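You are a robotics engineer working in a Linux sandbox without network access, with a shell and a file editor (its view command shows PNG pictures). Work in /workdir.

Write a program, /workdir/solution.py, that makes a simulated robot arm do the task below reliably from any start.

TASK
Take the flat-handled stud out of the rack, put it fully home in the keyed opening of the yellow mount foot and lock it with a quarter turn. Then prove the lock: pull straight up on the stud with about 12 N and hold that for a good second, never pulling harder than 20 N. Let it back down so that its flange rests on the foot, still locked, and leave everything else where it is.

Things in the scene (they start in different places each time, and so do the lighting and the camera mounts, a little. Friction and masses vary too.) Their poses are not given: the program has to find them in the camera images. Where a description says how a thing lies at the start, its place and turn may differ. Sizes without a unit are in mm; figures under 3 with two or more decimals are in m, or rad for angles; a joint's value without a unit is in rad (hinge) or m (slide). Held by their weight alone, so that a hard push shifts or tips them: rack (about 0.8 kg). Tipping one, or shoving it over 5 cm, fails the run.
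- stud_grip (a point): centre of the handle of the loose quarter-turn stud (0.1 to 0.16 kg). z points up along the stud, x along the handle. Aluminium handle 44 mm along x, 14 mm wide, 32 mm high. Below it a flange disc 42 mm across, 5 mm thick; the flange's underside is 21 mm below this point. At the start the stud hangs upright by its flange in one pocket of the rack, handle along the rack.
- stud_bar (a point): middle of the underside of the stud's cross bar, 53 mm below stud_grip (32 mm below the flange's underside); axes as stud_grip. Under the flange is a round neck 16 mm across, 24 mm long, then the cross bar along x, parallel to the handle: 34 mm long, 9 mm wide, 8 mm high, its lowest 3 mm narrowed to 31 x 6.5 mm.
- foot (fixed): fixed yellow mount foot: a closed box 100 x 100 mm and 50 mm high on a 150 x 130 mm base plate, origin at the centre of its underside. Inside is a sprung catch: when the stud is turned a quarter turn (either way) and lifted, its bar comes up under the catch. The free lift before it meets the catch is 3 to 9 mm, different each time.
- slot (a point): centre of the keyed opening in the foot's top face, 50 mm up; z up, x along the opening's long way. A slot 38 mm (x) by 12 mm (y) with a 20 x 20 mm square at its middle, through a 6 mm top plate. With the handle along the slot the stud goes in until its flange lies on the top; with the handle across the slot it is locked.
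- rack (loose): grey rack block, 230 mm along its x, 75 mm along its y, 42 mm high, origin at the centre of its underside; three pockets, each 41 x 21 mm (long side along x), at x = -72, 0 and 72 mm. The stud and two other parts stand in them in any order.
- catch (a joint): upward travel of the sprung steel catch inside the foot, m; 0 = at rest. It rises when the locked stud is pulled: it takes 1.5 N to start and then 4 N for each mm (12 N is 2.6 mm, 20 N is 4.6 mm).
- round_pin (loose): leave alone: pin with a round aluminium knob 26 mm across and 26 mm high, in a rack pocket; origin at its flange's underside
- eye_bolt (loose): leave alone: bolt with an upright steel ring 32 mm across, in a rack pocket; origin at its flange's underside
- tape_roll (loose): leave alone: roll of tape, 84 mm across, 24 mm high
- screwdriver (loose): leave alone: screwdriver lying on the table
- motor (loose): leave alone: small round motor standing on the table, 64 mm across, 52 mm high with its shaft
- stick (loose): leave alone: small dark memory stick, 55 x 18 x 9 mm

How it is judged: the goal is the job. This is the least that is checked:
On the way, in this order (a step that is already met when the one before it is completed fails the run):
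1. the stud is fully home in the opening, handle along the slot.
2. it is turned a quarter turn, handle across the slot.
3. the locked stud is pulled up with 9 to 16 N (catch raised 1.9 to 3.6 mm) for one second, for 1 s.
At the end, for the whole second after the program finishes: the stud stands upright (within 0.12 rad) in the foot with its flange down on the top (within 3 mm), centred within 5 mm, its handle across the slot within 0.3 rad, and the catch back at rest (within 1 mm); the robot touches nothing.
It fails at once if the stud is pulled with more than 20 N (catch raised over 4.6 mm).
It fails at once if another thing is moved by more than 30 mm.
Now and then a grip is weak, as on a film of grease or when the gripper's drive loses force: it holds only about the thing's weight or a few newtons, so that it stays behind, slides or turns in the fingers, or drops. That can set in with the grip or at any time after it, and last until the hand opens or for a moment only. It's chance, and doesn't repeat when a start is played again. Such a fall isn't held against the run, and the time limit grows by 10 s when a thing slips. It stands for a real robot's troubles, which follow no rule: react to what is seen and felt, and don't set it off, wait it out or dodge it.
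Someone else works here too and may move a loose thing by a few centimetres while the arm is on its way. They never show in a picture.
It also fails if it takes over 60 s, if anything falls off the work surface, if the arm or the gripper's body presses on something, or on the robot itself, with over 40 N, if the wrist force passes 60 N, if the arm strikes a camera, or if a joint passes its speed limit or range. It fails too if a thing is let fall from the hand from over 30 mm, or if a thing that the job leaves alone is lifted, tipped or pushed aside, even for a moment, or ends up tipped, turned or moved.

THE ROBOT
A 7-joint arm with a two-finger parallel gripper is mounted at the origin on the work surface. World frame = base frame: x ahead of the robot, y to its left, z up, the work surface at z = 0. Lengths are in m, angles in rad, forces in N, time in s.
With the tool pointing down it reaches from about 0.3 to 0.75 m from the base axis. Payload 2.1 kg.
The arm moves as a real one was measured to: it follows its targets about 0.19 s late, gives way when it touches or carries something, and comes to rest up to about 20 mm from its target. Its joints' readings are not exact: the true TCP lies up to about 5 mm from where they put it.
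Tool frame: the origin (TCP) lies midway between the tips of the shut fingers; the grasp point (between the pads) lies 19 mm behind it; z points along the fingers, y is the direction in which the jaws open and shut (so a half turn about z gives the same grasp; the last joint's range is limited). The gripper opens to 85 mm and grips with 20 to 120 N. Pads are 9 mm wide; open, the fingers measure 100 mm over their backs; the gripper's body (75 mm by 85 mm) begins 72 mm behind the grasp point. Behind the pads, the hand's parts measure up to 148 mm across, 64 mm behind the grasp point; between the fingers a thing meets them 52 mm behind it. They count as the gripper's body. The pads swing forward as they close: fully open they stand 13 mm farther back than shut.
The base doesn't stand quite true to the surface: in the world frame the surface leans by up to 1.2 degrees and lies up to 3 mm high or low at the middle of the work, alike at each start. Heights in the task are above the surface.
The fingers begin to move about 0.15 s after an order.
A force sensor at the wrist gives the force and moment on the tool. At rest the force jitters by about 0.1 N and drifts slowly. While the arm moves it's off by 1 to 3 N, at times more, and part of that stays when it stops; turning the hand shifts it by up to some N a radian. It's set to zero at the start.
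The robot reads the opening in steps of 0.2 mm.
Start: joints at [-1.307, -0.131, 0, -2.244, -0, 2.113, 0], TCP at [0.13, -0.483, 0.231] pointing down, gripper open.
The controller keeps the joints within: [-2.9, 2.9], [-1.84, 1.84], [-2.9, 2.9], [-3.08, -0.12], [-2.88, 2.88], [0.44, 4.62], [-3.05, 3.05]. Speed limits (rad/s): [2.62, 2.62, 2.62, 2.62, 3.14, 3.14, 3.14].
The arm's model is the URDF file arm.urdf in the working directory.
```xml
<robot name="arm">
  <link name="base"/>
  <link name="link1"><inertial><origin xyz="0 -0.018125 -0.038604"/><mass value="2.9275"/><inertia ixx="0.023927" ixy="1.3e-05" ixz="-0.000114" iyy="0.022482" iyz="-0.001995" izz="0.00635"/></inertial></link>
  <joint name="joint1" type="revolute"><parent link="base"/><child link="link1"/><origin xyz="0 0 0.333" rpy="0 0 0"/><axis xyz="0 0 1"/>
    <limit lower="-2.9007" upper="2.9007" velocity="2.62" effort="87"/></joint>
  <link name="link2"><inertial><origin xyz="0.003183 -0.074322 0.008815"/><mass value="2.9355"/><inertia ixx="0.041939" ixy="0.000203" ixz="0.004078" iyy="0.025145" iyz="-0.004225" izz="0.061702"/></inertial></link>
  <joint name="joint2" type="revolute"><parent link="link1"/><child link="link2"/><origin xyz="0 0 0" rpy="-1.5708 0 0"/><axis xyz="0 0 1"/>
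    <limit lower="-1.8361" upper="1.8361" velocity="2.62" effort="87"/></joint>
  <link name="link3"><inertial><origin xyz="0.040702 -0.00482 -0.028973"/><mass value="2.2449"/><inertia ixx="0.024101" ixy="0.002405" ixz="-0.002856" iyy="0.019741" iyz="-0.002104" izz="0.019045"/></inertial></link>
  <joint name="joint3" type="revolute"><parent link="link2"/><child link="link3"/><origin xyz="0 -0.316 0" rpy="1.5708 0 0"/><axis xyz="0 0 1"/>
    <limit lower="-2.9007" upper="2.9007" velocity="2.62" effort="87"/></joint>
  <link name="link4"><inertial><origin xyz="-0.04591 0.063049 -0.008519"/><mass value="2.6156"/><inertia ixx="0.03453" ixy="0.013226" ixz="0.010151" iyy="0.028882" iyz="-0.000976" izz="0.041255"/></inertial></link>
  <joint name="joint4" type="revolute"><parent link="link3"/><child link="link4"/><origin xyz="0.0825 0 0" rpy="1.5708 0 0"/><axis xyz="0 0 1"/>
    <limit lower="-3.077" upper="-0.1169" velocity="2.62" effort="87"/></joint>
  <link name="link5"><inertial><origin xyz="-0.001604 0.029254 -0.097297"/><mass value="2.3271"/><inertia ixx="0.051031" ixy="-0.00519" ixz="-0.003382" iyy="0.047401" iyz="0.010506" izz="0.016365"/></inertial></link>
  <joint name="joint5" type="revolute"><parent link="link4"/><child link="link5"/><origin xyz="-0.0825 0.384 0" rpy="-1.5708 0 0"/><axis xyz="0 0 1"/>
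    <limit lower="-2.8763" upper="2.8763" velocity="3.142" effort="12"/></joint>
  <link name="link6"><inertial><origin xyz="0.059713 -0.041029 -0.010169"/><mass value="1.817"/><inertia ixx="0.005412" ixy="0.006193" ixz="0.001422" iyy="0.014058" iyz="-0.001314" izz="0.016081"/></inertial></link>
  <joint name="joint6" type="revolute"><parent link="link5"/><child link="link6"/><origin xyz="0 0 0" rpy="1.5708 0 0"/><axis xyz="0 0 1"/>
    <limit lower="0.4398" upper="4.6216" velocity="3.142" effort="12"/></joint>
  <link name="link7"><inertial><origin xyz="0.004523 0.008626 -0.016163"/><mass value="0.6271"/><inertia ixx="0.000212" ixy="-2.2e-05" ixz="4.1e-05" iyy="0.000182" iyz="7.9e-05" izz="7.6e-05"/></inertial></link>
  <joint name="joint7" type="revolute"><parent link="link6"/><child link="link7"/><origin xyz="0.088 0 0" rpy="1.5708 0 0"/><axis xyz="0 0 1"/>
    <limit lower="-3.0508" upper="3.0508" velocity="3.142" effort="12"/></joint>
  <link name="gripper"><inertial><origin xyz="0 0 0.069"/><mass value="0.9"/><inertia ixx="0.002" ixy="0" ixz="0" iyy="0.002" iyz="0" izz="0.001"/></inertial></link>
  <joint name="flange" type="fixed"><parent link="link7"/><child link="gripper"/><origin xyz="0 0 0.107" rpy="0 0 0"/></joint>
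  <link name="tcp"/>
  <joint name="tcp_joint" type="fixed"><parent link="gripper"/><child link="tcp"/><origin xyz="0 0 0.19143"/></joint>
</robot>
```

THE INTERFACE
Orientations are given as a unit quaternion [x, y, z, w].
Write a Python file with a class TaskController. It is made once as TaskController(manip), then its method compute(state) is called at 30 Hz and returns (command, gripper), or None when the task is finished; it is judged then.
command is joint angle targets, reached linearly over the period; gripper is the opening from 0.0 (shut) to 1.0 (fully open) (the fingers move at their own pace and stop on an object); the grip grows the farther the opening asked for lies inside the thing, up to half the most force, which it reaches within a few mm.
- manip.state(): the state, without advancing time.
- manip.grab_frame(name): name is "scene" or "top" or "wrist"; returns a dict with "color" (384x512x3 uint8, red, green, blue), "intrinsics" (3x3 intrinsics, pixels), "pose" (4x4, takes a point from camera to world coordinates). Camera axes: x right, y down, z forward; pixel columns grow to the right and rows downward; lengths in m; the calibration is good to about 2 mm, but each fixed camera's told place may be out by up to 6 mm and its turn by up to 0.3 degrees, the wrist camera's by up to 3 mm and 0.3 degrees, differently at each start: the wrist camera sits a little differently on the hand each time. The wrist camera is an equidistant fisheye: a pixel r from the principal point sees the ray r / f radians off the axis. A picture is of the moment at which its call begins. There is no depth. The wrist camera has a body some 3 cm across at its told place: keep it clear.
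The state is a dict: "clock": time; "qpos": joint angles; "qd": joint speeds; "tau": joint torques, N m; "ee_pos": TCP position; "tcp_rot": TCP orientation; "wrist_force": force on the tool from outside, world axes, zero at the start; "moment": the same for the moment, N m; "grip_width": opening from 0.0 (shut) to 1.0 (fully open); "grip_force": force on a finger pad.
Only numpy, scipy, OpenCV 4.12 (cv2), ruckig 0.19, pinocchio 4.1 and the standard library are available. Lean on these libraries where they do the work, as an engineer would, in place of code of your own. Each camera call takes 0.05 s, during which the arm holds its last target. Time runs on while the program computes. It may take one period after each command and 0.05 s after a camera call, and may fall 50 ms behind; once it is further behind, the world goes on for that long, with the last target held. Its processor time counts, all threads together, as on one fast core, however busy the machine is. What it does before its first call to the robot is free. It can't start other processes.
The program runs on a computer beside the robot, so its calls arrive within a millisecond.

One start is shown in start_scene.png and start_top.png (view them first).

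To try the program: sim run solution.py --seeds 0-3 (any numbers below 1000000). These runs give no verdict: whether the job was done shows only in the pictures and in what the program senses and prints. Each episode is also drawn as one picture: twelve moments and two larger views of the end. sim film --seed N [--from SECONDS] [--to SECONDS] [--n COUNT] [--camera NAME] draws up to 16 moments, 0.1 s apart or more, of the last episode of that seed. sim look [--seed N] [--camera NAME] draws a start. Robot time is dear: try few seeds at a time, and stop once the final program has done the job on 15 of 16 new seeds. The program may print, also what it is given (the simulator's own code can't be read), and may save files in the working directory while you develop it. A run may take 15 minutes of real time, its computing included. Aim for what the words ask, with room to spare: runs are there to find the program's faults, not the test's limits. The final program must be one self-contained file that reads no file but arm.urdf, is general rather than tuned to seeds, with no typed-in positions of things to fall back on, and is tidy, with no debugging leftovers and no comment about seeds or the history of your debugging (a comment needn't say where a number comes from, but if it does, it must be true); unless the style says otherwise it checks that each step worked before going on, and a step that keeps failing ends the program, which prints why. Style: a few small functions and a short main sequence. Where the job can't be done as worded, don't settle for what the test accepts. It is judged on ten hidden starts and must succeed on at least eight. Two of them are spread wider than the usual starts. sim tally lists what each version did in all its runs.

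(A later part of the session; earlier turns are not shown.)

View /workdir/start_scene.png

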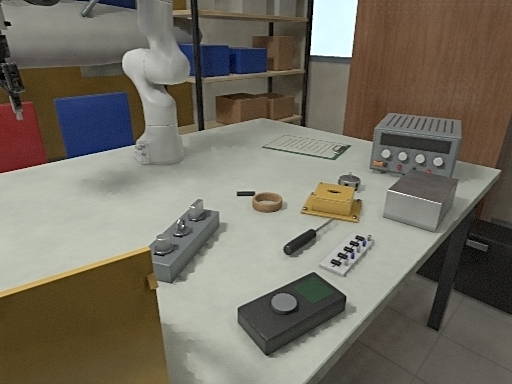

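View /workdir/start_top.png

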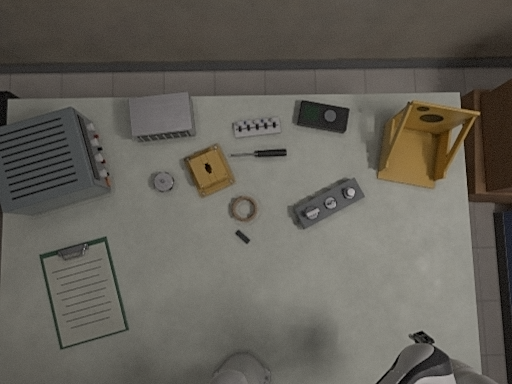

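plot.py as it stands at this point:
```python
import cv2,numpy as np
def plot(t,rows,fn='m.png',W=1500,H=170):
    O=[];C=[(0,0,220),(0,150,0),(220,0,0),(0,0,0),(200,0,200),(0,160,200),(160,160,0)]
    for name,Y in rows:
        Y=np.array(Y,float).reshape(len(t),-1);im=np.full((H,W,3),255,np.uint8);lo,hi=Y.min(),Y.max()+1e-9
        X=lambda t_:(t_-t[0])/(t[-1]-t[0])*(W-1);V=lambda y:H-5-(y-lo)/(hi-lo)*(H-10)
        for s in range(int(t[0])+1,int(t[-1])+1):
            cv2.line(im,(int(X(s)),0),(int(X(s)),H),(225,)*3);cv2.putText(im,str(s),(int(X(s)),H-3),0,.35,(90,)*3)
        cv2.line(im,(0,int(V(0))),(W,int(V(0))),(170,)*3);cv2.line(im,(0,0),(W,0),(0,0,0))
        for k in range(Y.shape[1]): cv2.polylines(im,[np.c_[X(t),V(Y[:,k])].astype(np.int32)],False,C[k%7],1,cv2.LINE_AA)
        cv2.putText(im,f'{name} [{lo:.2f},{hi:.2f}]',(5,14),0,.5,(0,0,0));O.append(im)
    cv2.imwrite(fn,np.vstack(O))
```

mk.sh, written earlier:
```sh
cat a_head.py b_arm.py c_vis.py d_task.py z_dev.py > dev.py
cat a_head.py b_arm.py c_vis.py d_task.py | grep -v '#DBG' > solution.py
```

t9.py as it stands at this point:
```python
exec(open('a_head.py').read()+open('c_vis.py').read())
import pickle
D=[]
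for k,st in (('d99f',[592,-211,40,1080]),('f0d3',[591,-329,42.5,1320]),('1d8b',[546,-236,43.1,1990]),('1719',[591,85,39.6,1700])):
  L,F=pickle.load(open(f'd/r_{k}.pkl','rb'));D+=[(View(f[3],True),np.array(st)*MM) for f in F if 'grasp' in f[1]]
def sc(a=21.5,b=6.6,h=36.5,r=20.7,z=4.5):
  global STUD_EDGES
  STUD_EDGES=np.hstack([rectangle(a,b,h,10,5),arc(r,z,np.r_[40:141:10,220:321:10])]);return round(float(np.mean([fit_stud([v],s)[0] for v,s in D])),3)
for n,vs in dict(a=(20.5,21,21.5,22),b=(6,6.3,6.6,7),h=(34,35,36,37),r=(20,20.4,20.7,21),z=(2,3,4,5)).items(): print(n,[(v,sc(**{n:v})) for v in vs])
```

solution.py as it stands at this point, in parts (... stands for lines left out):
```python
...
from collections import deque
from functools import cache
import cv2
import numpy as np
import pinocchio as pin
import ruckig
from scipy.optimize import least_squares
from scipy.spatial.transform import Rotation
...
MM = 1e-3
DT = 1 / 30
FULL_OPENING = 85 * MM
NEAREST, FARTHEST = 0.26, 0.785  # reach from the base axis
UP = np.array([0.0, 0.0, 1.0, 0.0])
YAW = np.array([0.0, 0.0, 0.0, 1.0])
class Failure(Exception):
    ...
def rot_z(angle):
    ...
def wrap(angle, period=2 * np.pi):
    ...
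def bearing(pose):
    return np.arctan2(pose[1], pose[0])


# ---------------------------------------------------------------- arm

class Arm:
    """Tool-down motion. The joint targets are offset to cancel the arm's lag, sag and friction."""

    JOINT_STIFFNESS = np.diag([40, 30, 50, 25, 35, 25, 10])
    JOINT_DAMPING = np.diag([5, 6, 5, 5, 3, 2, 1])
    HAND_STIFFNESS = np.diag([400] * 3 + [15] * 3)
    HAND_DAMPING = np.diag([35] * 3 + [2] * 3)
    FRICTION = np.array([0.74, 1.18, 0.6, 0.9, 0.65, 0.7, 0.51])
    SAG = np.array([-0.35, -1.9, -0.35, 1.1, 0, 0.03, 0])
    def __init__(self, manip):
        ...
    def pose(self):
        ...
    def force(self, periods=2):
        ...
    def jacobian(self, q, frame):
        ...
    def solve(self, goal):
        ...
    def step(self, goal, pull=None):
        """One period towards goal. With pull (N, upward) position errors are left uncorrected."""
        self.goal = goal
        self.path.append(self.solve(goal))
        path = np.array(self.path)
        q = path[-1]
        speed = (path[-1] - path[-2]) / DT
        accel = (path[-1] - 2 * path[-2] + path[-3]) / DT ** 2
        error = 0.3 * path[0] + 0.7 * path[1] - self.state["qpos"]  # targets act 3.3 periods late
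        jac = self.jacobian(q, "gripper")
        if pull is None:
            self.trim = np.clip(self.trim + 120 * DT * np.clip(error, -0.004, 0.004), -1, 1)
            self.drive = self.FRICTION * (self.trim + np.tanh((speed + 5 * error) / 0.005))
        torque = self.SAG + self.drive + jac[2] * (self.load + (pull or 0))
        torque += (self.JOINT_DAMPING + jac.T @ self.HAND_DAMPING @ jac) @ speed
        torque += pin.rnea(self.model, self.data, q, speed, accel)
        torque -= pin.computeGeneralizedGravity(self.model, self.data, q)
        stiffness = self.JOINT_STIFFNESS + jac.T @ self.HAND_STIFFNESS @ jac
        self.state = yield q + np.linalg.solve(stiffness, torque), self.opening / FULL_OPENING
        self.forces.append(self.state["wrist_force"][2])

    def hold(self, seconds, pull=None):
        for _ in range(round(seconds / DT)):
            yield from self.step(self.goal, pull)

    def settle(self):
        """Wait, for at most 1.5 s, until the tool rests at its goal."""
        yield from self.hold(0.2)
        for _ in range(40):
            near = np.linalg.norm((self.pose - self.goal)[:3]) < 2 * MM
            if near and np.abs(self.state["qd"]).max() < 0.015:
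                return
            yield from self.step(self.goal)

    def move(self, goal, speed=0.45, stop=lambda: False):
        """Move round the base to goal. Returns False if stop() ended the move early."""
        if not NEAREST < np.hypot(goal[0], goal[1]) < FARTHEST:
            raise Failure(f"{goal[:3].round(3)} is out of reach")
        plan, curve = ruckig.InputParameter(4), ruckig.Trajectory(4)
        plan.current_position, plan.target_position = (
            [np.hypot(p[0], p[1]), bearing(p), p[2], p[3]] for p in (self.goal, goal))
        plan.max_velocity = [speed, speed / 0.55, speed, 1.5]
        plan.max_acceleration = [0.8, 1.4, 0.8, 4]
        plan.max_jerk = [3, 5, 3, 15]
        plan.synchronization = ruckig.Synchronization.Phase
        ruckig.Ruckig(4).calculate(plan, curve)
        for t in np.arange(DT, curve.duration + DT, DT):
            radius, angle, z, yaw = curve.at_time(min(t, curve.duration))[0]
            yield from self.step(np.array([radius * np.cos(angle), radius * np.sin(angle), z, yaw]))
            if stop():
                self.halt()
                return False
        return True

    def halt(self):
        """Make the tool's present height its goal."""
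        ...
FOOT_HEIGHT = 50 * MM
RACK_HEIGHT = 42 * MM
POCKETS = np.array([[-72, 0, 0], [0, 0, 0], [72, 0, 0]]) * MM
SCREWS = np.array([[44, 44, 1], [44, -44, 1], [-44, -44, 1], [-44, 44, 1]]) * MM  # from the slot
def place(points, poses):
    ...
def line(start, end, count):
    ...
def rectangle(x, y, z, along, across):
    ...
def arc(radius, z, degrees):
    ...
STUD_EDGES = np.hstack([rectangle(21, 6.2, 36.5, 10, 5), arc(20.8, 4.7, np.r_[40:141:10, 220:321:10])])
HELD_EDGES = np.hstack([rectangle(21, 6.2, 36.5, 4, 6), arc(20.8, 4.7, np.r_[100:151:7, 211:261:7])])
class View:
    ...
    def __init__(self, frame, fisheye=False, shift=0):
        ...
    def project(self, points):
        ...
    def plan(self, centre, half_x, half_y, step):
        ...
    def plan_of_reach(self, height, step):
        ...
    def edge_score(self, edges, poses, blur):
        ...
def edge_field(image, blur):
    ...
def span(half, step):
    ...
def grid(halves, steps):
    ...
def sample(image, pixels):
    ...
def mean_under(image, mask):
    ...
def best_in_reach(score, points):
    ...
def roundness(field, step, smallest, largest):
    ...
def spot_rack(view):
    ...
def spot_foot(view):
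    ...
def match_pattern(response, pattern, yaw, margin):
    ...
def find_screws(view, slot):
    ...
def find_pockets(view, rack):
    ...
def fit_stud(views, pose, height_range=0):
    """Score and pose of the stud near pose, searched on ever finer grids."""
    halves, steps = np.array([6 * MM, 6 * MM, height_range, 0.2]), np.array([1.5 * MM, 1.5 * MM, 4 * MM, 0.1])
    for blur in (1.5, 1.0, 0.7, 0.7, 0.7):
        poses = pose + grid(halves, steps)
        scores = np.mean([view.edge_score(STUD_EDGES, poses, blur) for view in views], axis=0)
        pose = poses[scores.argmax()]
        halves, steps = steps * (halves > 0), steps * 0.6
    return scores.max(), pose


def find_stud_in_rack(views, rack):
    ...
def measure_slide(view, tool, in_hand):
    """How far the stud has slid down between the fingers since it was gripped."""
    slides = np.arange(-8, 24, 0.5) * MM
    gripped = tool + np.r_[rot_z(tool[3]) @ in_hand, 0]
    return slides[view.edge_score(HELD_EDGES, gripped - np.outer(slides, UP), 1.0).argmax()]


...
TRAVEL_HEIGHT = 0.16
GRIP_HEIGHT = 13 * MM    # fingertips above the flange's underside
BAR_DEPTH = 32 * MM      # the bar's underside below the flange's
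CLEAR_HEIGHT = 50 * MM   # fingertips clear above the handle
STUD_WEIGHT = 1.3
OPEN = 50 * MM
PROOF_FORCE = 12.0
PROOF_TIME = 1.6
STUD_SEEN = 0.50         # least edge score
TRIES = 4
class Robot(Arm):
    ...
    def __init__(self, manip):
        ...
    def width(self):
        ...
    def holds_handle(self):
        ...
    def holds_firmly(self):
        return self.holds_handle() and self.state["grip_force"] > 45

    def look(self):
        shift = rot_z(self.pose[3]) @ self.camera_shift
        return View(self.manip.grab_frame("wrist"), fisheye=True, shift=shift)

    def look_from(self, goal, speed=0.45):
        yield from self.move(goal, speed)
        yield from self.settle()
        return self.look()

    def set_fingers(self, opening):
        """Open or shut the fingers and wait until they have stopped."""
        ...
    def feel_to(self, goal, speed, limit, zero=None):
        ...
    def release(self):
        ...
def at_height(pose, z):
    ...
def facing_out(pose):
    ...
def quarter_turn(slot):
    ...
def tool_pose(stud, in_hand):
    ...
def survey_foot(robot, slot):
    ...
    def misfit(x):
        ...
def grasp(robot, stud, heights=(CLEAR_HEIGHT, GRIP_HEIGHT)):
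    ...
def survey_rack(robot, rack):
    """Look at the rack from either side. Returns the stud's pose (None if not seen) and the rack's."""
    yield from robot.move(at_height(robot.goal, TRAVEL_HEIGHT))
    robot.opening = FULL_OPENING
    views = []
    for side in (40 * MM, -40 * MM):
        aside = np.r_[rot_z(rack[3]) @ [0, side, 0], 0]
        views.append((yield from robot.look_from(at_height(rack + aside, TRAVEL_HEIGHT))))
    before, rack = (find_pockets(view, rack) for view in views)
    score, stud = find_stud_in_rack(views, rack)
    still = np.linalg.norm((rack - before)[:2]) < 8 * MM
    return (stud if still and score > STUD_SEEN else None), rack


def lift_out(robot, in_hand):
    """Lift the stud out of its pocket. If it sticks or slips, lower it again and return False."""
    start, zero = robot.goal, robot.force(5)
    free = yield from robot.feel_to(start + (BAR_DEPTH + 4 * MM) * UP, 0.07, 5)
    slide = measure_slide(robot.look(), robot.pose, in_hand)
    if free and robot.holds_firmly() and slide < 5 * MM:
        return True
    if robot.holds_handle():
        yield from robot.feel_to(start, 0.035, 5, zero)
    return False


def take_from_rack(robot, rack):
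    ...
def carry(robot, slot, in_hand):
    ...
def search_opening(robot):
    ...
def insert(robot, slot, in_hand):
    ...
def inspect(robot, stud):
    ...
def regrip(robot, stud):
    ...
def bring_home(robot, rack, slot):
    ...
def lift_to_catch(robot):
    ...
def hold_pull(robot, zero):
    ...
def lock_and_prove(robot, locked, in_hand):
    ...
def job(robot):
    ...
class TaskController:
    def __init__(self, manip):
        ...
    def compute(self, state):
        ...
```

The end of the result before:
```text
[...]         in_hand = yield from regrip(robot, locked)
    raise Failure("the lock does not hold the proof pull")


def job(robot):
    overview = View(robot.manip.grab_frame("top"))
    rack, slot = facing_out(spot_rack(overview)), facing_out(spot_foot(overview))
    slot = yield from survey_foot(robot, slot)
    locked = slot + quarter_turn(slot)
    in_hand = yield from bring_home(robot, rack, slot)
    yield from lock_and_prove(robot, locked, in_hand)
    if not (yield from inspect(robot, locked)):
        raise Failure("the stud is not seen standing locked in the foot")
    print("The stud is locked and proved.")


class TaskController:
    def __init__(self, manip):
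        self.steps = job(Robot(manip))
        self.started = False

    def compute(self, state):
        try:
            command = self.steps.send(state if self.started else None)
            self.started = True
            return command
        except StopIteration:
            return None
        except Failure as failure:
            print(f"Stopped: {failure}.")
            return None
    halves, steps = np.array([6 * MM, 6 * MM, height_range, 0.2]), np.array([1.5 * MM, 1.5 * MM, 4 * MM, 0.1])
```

```bash
cd /workdir; python3 - <<'E'
s=open('b_arm.py').read()
s=s.replace("def hold(self, seconds, pull=None)","def hold(self, seconds)").replace("self.step(self.goal, pull)","self.step(self.goal)")
s=s.replace("0.65, 0.7, 0.51])","0.65, 0.7, 0.51])  # N m").replace("0, 0.03, 0])","0, 0.03, 0])         # N m")
s=s.replace("        if pull is None:\n","        if pull is None:  # overcome each joint's friction, and integrate away what error remains\n")
open('b_arm.py','w').write(s)
s=open('c_vis.py').read()
s=s.replace("    halves, steps = np.array([6 * MM, 6 * MM, height_range, 0.2]), np.array([1.5","    halves = np.array([6 * MM, 6 * MM, height_range, 0.2])\n    steps = np.array([1.5")
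open('c_vis.py','w').write(s)
s=open('d_task.py').read()
s=s.replace("def look_from(self, goal, speed=0.45):\n        yield from self.move(goal, speed)","def look_from(self, goal):\n        yield from self.move(goal)")
s=s.replace('''        aside = np.r_[rot_z(rack[3]) @ [0, side, 0], 0]
        views.append((yield from robot.look_from(at_height(rack + aside, TRAVEL_HEIGHT))))''','''        aside = rack + np.r_[rot_z(rack[3]) @ [0, side, 0], 0]
        aside[:2] *= min(1, (FARTHEST - 25 * MM) / np.hypot(aside[0], aside[1]))
        views.append((yield from robot.look_from(at_height(aside, TRAVEL_HEIGHT))))''')
open('d_task.py','w').write(s)
E
sh mk.sh; md5sum solution.py; sim run solution.py --seeds 1000-1007
```

```text
4ffc4929c792a443fc381d2d09710e77  solution.py
seed 1000: ran (31.52 s, 0.92 s of it while the program computed)
  peaks (forces smoothed over 0.04 s; joint_speed as a share of its limit): {'wrist_N': 12.99, 'joint_speed': 0.65}
  printed:
    Held 12.0 N for 1.6 s, peak 12.2 N.
    The stud is locked and proved.
seed 1001: ran (34.39 s, 0.89 s of it while the program computed)
  peaks (forces smoothed over 0.04 s; joint_speed as a share of its limit): {'wrist_N': 13.34, 'joint_speed': 0.49}
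  printed:
    Held 11.9 N for 1.6 s, peak 12.1 N.
    The stud is locked and proved.
seed 1002: ran (50.67 s, 1.4 s of it while the program computed)
  peaks (forces smoothed over 0.04 s; joint_speed as a share of its limit): {'wrist_N': 13.0, 'joint_speed': 0.49}
  printed:
    At the rack: the stud stuck or slipped.
    At the rack: the stud stuck or slipped.
    Held 11.9 N for 1.6 s, peak 12.2 N.
    The stud is locked and proved.
seed 1003: ran (31.52 s, 0.88 s of it while the program computed)
  peaks (forces smoothed over 0.04 s; joint_speed as a share of its limit): {'wrist_N': 13.18, 'joint_speed': 0.49}
  printed:
    Held 12.0 N for 1.6 s, peak 12.2 N.
    The stud is locked and proved.
seed 1004: ran (32.38 s, 0.95 s of it while the program computed)
  peaks (forces smoothed over 0.04 s; joint_speed as a share of its limit): {'wrist_N': 13.42, 'joint_speed': 0.49}
  printed:
    Held 11.9 N for 1.6 s, peak 12.2 N.
    The stud is locked and proved.
seed 1005: ran (32.37 s, 1.03 s of it while the program computed)
  peaks (forces smoothed over 0.04 s; joint_speed as a share of its limit): {'wrist_N': 13.16, 'joint_speed': 0.49}
  printed:
    Held 12.0 N for 1.6 s, peak 12.2 N.
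    The stud is locked and proved.
seed 1006: ran (32.32 s, 0.92 s of it while the program computed)
  peaks (forces smoothed over 0.04 s; joint_speed as a share of its limit): {'wrist_N': 12.68, 'joint_speed': 0.49}
  printed:
    Held 12.0 N for 1.6 s, peak 12.1 N.
    The stud is locked and proved.
seed 1007: ran (31.92 s, 0.98 s of it while the program computed)
  peaks (forces smoothed over 0.04 s; joint_speed as a share of its limit): {'wrist_N': 13.63, 'joint_speed': 0.49}
  printed:
    Held 12.0 N for 1.6 s, peak 12.1 N.
    The stud is locked and proved.
seed 1000 drawn, picture: /workdir/pics/film_26_1000.png
seed 1001 drawn, picture: /workdir/pics/film_26_1001.png
seed 1002 drawn, picture: /workdir/pics/film_26_1002.png
seed 1003 drawn, picture: /workdir/pics/film_26_1003.png
seed 1004 drawn, picture: /workdir/pics/film_26_1004.png
seed 1005 drawn, picture: /workdir/pics/film_26_1005.png
seed 1006 drawn, picture: /workdir/pics/film_26_1006.png
seed 1007 drawn, picture: /workdir/pics/film_26_1007.png
8 run
```

```bash
cd /workdir; p=$(sim film --seed 1002 --from 13 --to 17 --n 12 --camera wrist | grep -o '/workdir[^ ]*png'); cp $p m2.png; sim run dev.py --seeds 1002
```

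View /workdir/m2.png

```text
seed 1002: ran (31.67 s, 0.93 s of it while the program computed)
  peaks (forces smoothed over 0.04 s; joint_speed as a share of its limit): {'wrist_N': 13.11, 'joint_speed': 0.49}
  printed:
    foot [ 520.3 -316.1   53.6 -112.5    0.2    0. ] 0.7343323150025753
    rack [ 640.   200.2   42.  1286.4] [0.38, 0.24, 0.67] [ 655.7  272.3   37.1 1295. ]
    stud 0.68 [ 654.3  273.2   37.1 1331. ] [  2.1  -1.1  49.5 -37.9]
    stud 0.61 [ 653.7  273.5   37.1 1331. ] [ 1.1 -1.3 12.6 -0.9]
    grip [11.3 60.9 13.8] [  1.    0.  -12.6]
    lift True -1.0 61
    insert 1.5 [ 0.4 -0.2 -2.4  0.8] 21.2167
    catch 10 -1.2 4.3
    Held 11.9 N for 1.6 s, peak 12.1 N.
    down 0.0
    inspect 0.71 [ 0.2 -0.4  0.  -8.6]
    The stud is locked and proved.
    d/r_3e91.pkl
seed 1002 drawn, picture: /workdir/pics/film_27_1002.png
1 run
```

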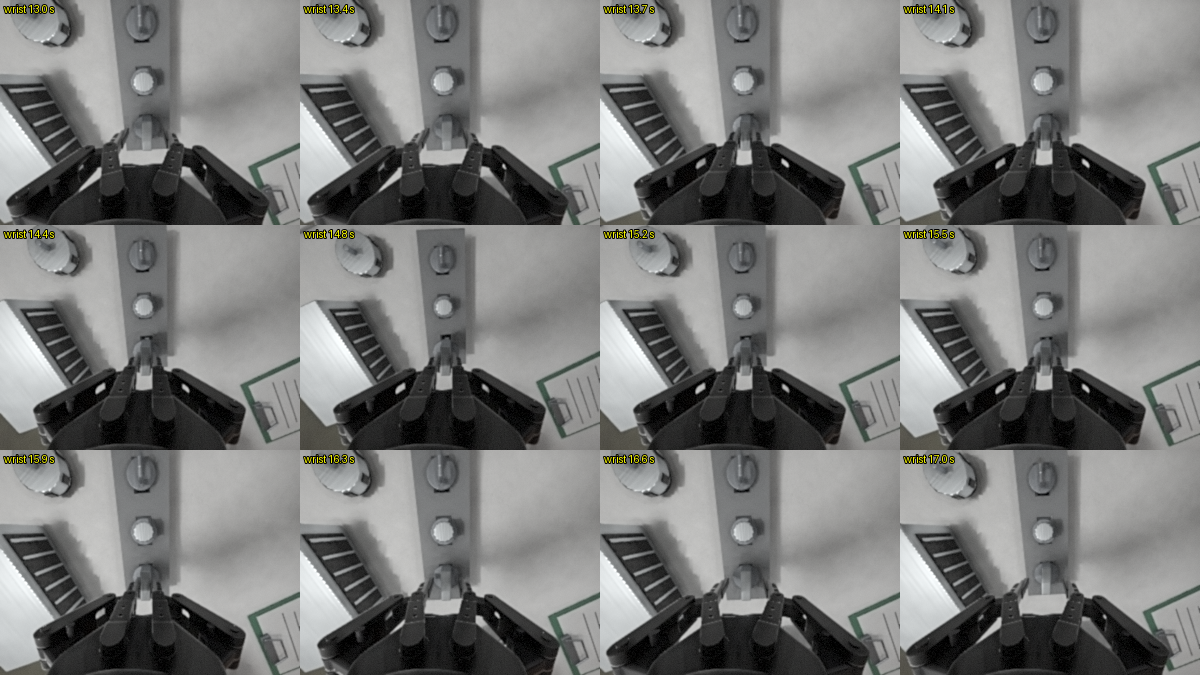

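```bash
cd /workdir; cat > t14.py <<'E'
exec(open('solution.py').read())
import pickle
from plot import plot
rows=[];I=[];sl=np.arange(-8,24,.5)
for k,ih in(('3e91',[1,0,-12.6]),('778a',[-.6,0,-12.9]),('d89e',[.6,0,-12.6]),('1c85',[1,0,-12.8]),('81cb',[1.4,0,-12.7])):
  L,F=pickle.load(open(f'd/r_{k}.pkl','rb'));Y=[]
  for f in([f for f in F if 'lift_out' in f[1]][-1],[f for f in F if 'insert' in f[1]][0]):
    st=f[2];y=bearing(Rotation.from_quat(st['tcp_rot']).apply([1,0,0]));v=View(f[3],True,rot_z(y)@f[4]);g=np.r_[st['ee_pos']+rot_z(y)@ih*MM,y]
    Y.append(v.edge_score(HELD_EDGES,g-np.outer(sl*MM,UP),1.))
    Y.append(np.max([v.edge_score(HELD_EDGES,g+np.r_[rot_z(y)[:,1]*d*MM,0]-np.outer(sl*MM,UP),1.) for d in span(2,.5)],0))
    im=cv2.resize(v.color[...,::-1],None,fx=3,fy=3,interpolation=cv2.INTER_CUBIC)
    for u in v.project(place(HELD_EDGES[0],g)): cv2.circle(im,(u*3+1).round().astype(int),1,(0,0,255),-1)
    I.append(im[520:920,590:890])
  rows.append((k,np.array(Y).T))
plot(sl,rows,H=130);cv2.imwrite('m.png',np.vstack([cv2.imread('m.png'),np.hstack(I[::2])]))
E
python3 t14.py
```

View /workdir/m.png

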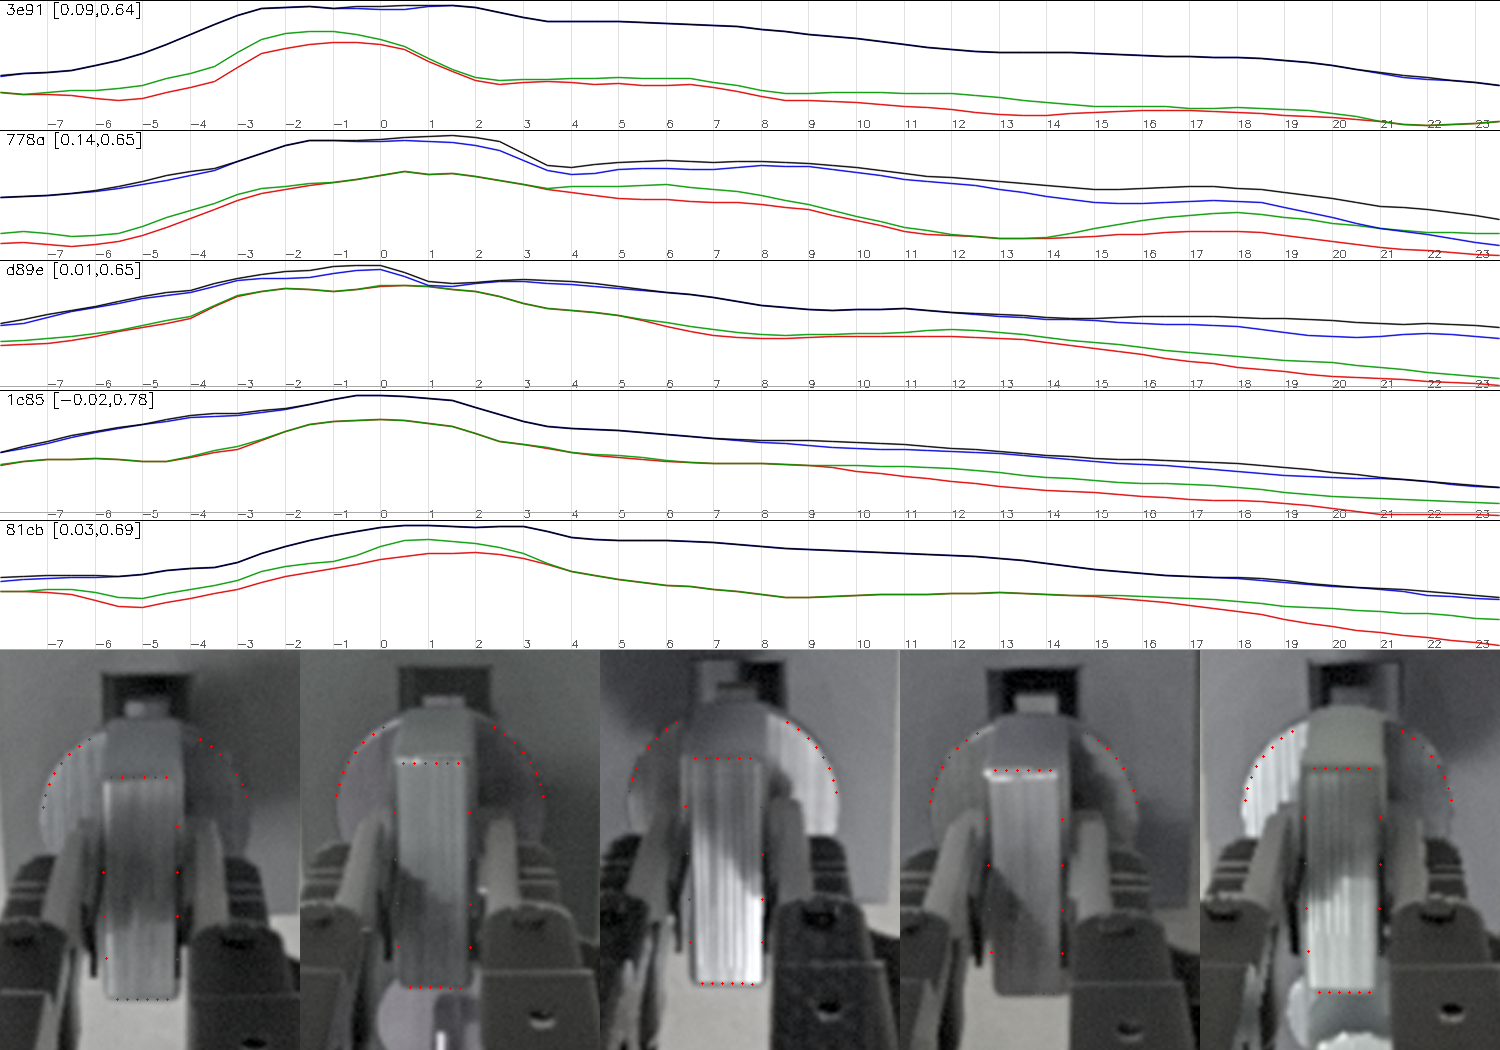

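```bash
cd /workdir; python3 - <<'E'
s=open('c_vis.py').read()
s=s.replace('''    return slides[view.edge_score(HELD_EDGES, gripped - np.outer(slides, UP), 1.0).argmax()]
''','''    scores = view.edge_score(HELD_EDGES, gripped - np.outer(slides, UP), 1.0)
    scores[np.abs(slides) > 3.2 * MM] -= 0.05  # a slide has to show clearly
    return slides[scores.argmax()]
''')
open('c_vis.py','w').write(s)
s=open('d_task.py').read()
s=s.replace('''        return True
    if robot.holds_handle():
        yield from robot.feel_to(start''','''        return True
    print(f"Lift: pad force {robot.state['grip_force']:.0f} N, slide {slide / MM:.0f} mm, free: {free}.")
    if robot.holds_handle():
        yield from robot.feel_to(start''')
open('d_task.py','w').write(s)
E
sh mk.sh; md5sum solution.py; sim run solution.py --seeds 2000-2007 | tee r1.txt | grep -v drawn
```

```text
ecaa6457e44c952f3df6df06efd4a789  solution.py
seed 2000: ran (36.68 s, 1.05 s of it while the program computed)
  peaks (forces smoothed over 0.04 s; joint_speed as a share of its limit): {'wrist_N': 13.59, 'joint_speed': 0.49}
  printed:
    The stud slipped; looking for it.
    Held 12.0 N for 1.6 s, peak 12.1 N.
    The stud is locked and proved.
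seed 2001: ran (31.81 s, 1.07 s of it while the program computed)
  peaks (forces smoothed over 0.04 s; joint_speed as a share of its limit): {'wrist_N': 13.14, 'joint_speed': 0.49}
  printed:
    Held 12.0 N for 1.6 s, peak 12.3 N.
    The stud is locked and proved.
seed 2002: ran (31.03 s, 1.03 s of it while the program computed)
  peaks (forces smoothed over 0.04 s; joint_speed as a share of its limit): {'wrist_N': 14.47, 'joint_speed': 0.49}
  printed:
    Held 12.0 N for 1.6 s, peak 12.1 N.
    The stud is locked and proved.
seed 2003: ran (30.95 s, 1.05 s of it while the program computed)
  peaks (forces smoothed over 0.04 s; joint_speed as a share of its limit): {'wrist_N': 13.61, 'joint_speed': 0.49}
  printed:
    Held 11.9 N for 1.6 s, peak 12.3 N.
    The stud is locked and proved.
seed 2004: ran (31.84 s, 1.01 s of it while the program computed)
  peaks (forces smoothed over 0.04 s; joint_speed as a share of its limit): {'wrist_N': 13.46, 'joint_speed': 0.49}
  printed:
    Held 11.9 N for 1.6 s, peak 12.2 N.
    The stud is locked and proved.
seed 2005: ran (33.28 s, 0.98 s of it while the program computed)
  peaks (forces smoothed over 0.04 s; joint_speed as a share of its limit): {'wrist_N': 13.19, 'joint_speed': 0.49}
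  printed:
    Held 11.9 N for 1.6 s, peak 12.2 N.
    The stud is locked and proved.
seed 2006: ran (34.32 s, 0.98 s of it while the program computed)
  peaks (forces smoothed over 0.04 s; joint_speed as a share of its limit): {'wrist_N': 15.12, 'joint_speed': 0.49}
  printed:
    Held 12.0 N for 1.6 s, peak 12.2 N.
    The stud is locked and proved.
seed 2007: ran (40.51 s, 1.12 s of it while the program computed)
  peaks (forces smoothed over 0.04 s; joint_speed as a share of its limit): {'wrist_N': 13.06, 'joint_speed': 0.49}
  printed:
    Lift: pad force 27 N, slide -0 mm, free: True.
    At the rack: the stud stuck or slipped.
    Held 12.0 N for 1.6 s, peak 12.1 N.
    The stud is locked and proved.
8 run
```

```bash
cd /workdir; sim run solution.py --seeds 2008-2015 | tee r2.txt | grep -v drawn
for s in $(seq 2000 2015); do p=$(sim look --seed $s --camera top | awk '{print $2}'); cp $p tops/$s.png; done
python3 - <<'E'
import cv2,numpy as np,re
P=re.findall(r'seed (\d+) drawn, picture: (\S+)',open('r1.txt').read()+open('r2.txt').read());T=[]
for s,p in P:
    im=cv2.imread(p);st=cv2.resize(cv2.imread(f'tops/{s}.png'),(600,450))
    T.append(cv2.putText(np.hstack([st[130:330,150:470],im[675+130:675+330,750:1070],im[810:1010,200:380]]),s,(4,16),0,.55,(0,0,255)))
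cv2.imwrite('m.png',np.vstack([np.hstack(T[k:k+2]) for k in range(0,len(T),2)]))
E
```

View /workdir/m.png

```text
seed 2008: ran (36.97 s, 0.93 s of it while the program computed)
  peaks (forces smoothed over 0.04 s; joint_speed as a share of its limit): {'wrist_N': 14.15, 'joint_speed': 0.49}
  printed:
    The stud stopped short of home; feeling for the opening.
    Held 11.9 N for 1.6 s, peak 12.1 N.
    The stud is locked and proved.
seed 2009: ran (36.88 s, 0.95 s of it while the program computed)
  peaks (forces smoothed over 0.04 s; joint_speed as a share of its limit): {'wrist_N': 13.23, 'joint_speed': 0.49}
  printed:
    The stud stopped short of home; feeling for the opening.
    Held 11.9 N for 1.6 s, peak 12.1 N.
    The stud is locked and proved.
seed 2010: ran (31.49 s, 0.96 s of it while the program computed)
  peaks (forces smoothed over 0.04 s; joint_speed as a share of its limit): {'wrist_N': 13.03, 'joint_speed': 0.49}
  printed:
    Held 12.0 N for 1.6 s, peak 12.1 N.
    The stud is locked and proved.
seed 2011: ran (45.18 s, 1.0 s of it while the program computed)
  peaks (forces smoothed over 0.04 s; joint_speed as a share of its limit): {'wrist_N': 12.7, 'joint_speed': 0.51}
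  printed:
    The stud stopped short of home; feeling for the opening.
    The stud slipped; looking for it.
    The pull did not hold; taking a fresh grip.
    Held 11.9 N for 1.6 s, peak 12.1 N.
    The stud is locked and proved.
seed 2012: ran (32.68 s, 0.98 s of it while the program computed)
  peaks (forces smoothed over 0.04 s; joint_speed as a share of its limit): {'wrist_N': 13.06, 'joint_speed': 0.49}
  printed:
    Held 11.9 N for 1.6 s, peak 12.2 N.
    The stud is locked and proved.
seed 2013: ran (31.29 s, 0.99 s of it while the program computed)
  peaks (forces smoothed over 0.04 s; joint_speed as a share of its limit): {'wrist_N': 13.24, 'joint_speed': 0.62}
  printed:
    Held 11.9 N for 1.6 s, peak 12.3 N.
    The stud is locked and proved.
seed 2014: ran (31.68 s, 1.93 s of it while the program computed)
  peaks (forces smoothed over 0.04 s; joint_speed as a share of its limit): {'wrist_N': 1.65, 'joint_speed': 0.49}
  printed:
    At the rack: the stud is not seen standing in the rack.
    At the rack: the grasp missed.
    At the rack: the grasp missed.
    At the rack: the grasp missed.
    Stopped: the grasp missed.
seed 2015: ran (31.38 s, 1.02 s of it while the program computed)
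  peaks (forces smoothed over 0.04 s; joint_speed as a share of its limit): {'wrist_N': 13.39, 'joint_speed': 0.7}
  printed:
    Held 12.0 N for 1.6 s, peak 12.1 N.
    The stud is locked and proved.
8 run
```

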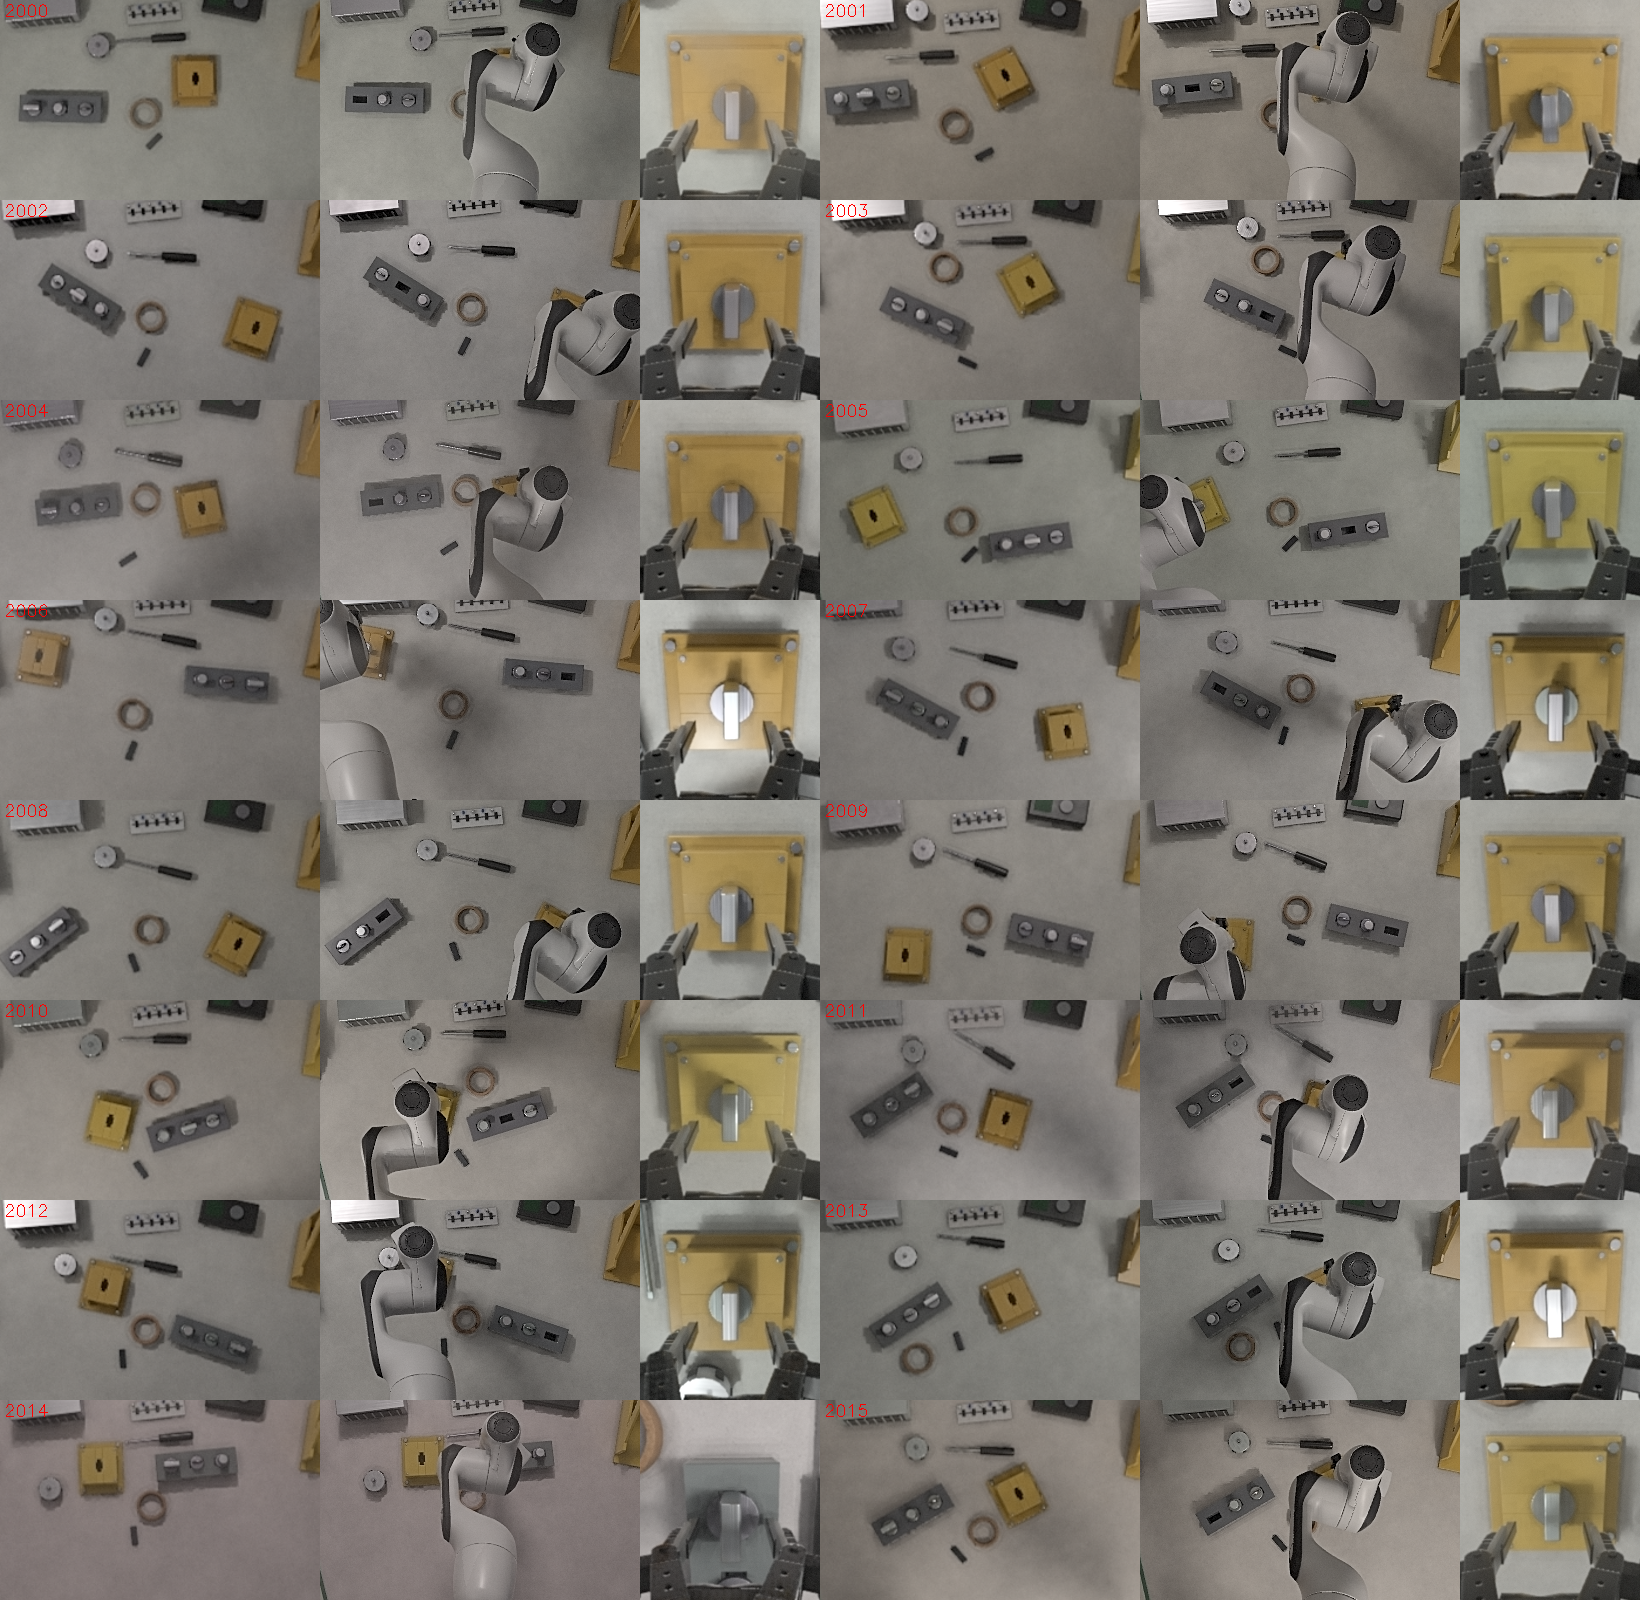

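```bash
cd /workdir; mkdir -p dev_files; for f in *.py *.txt mk.sh m*.png f*.png d tops; do [ "$f" != solution.py ] && mv $f dev_files/; done; rm -rf __pycache__; md5sum solution.py; wc -l solution.py; grep -nE "DBG|seed|pickle|open\(" solution.py; sim tally; ls
```

```text
ecaa6457e44c952f3df6df06efd4a789  solution.py
695 solution.py
versions 1-1: 1 runs
version 2, p1.py: 2 runs, on seeds 0-1; peak wrist force 2 N, highest fall 0 mm, largest shift of a thing to be left alone 0 mm
version 3, dev.py: 2 runs, on seeds 0-1; peak wrist force 32 N, highest fall 0 mm, largest shift of a thing to be left alone 0 mm
version 4, dev.py: 4 runs, on seeds 2-5; peak wrist force 40 N, highest fall 0 mm, largest shift of a thing to be left alone 0 mm
version 5, dev.py: 4 runs, on seeds 3,5-7; peak wrist force 14 N, highest fall 0 mm, largest shift of a thing to be left alone 0 mm
version 6, fa.py: 1 runs, on seeds 74; peak wrist force 14 N, highest fall 7 mm, largest shift of a thing to be left alone 0 mm
version 7, fb.py: 1 runs, on seeds 80; peak wrist force 14 N, highest fall 19 mm, largest shift of a thing to be left alone 0 mm
version 8, fc.py: 1 runs, on seeds 64; peak wrist force 4 N, highest fall 0 mm, largest shift of a thing to be left alone 0 mm
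version 9, fc.py: 1 runs, on seeds 64; peak wrist force 13 N, highest fall 0 mm, largest shift of a thing to be left alone 0 mm
version 10, fa.py: 1 runs, on seeds 24; peak wrist force 13 N, highest fall 0 mm, largest shift of a thing to be left alone 0 mm
version 11, solution.py: 8 runs, on seeds 1000-1007; peak wrist force 14 N, highest fall 0 mm, largest shift of a thing to be left alone 1 mm
version 12, dev.py: 1 runs, on seeds 1002; peak wrist force 13 N, highest fall 0 mm, largest shift of a thing to be left alone 0 mm
version 13, solution.py as it stands: 16 runs, on seeds 2000-2015; peak wrist force 15 N, highest fall 0 mm, largest shift of a thing to be left alone 0 mm
arm.urdf
dev_files
pics
solution.py
start_scene.png
start_top.png
```

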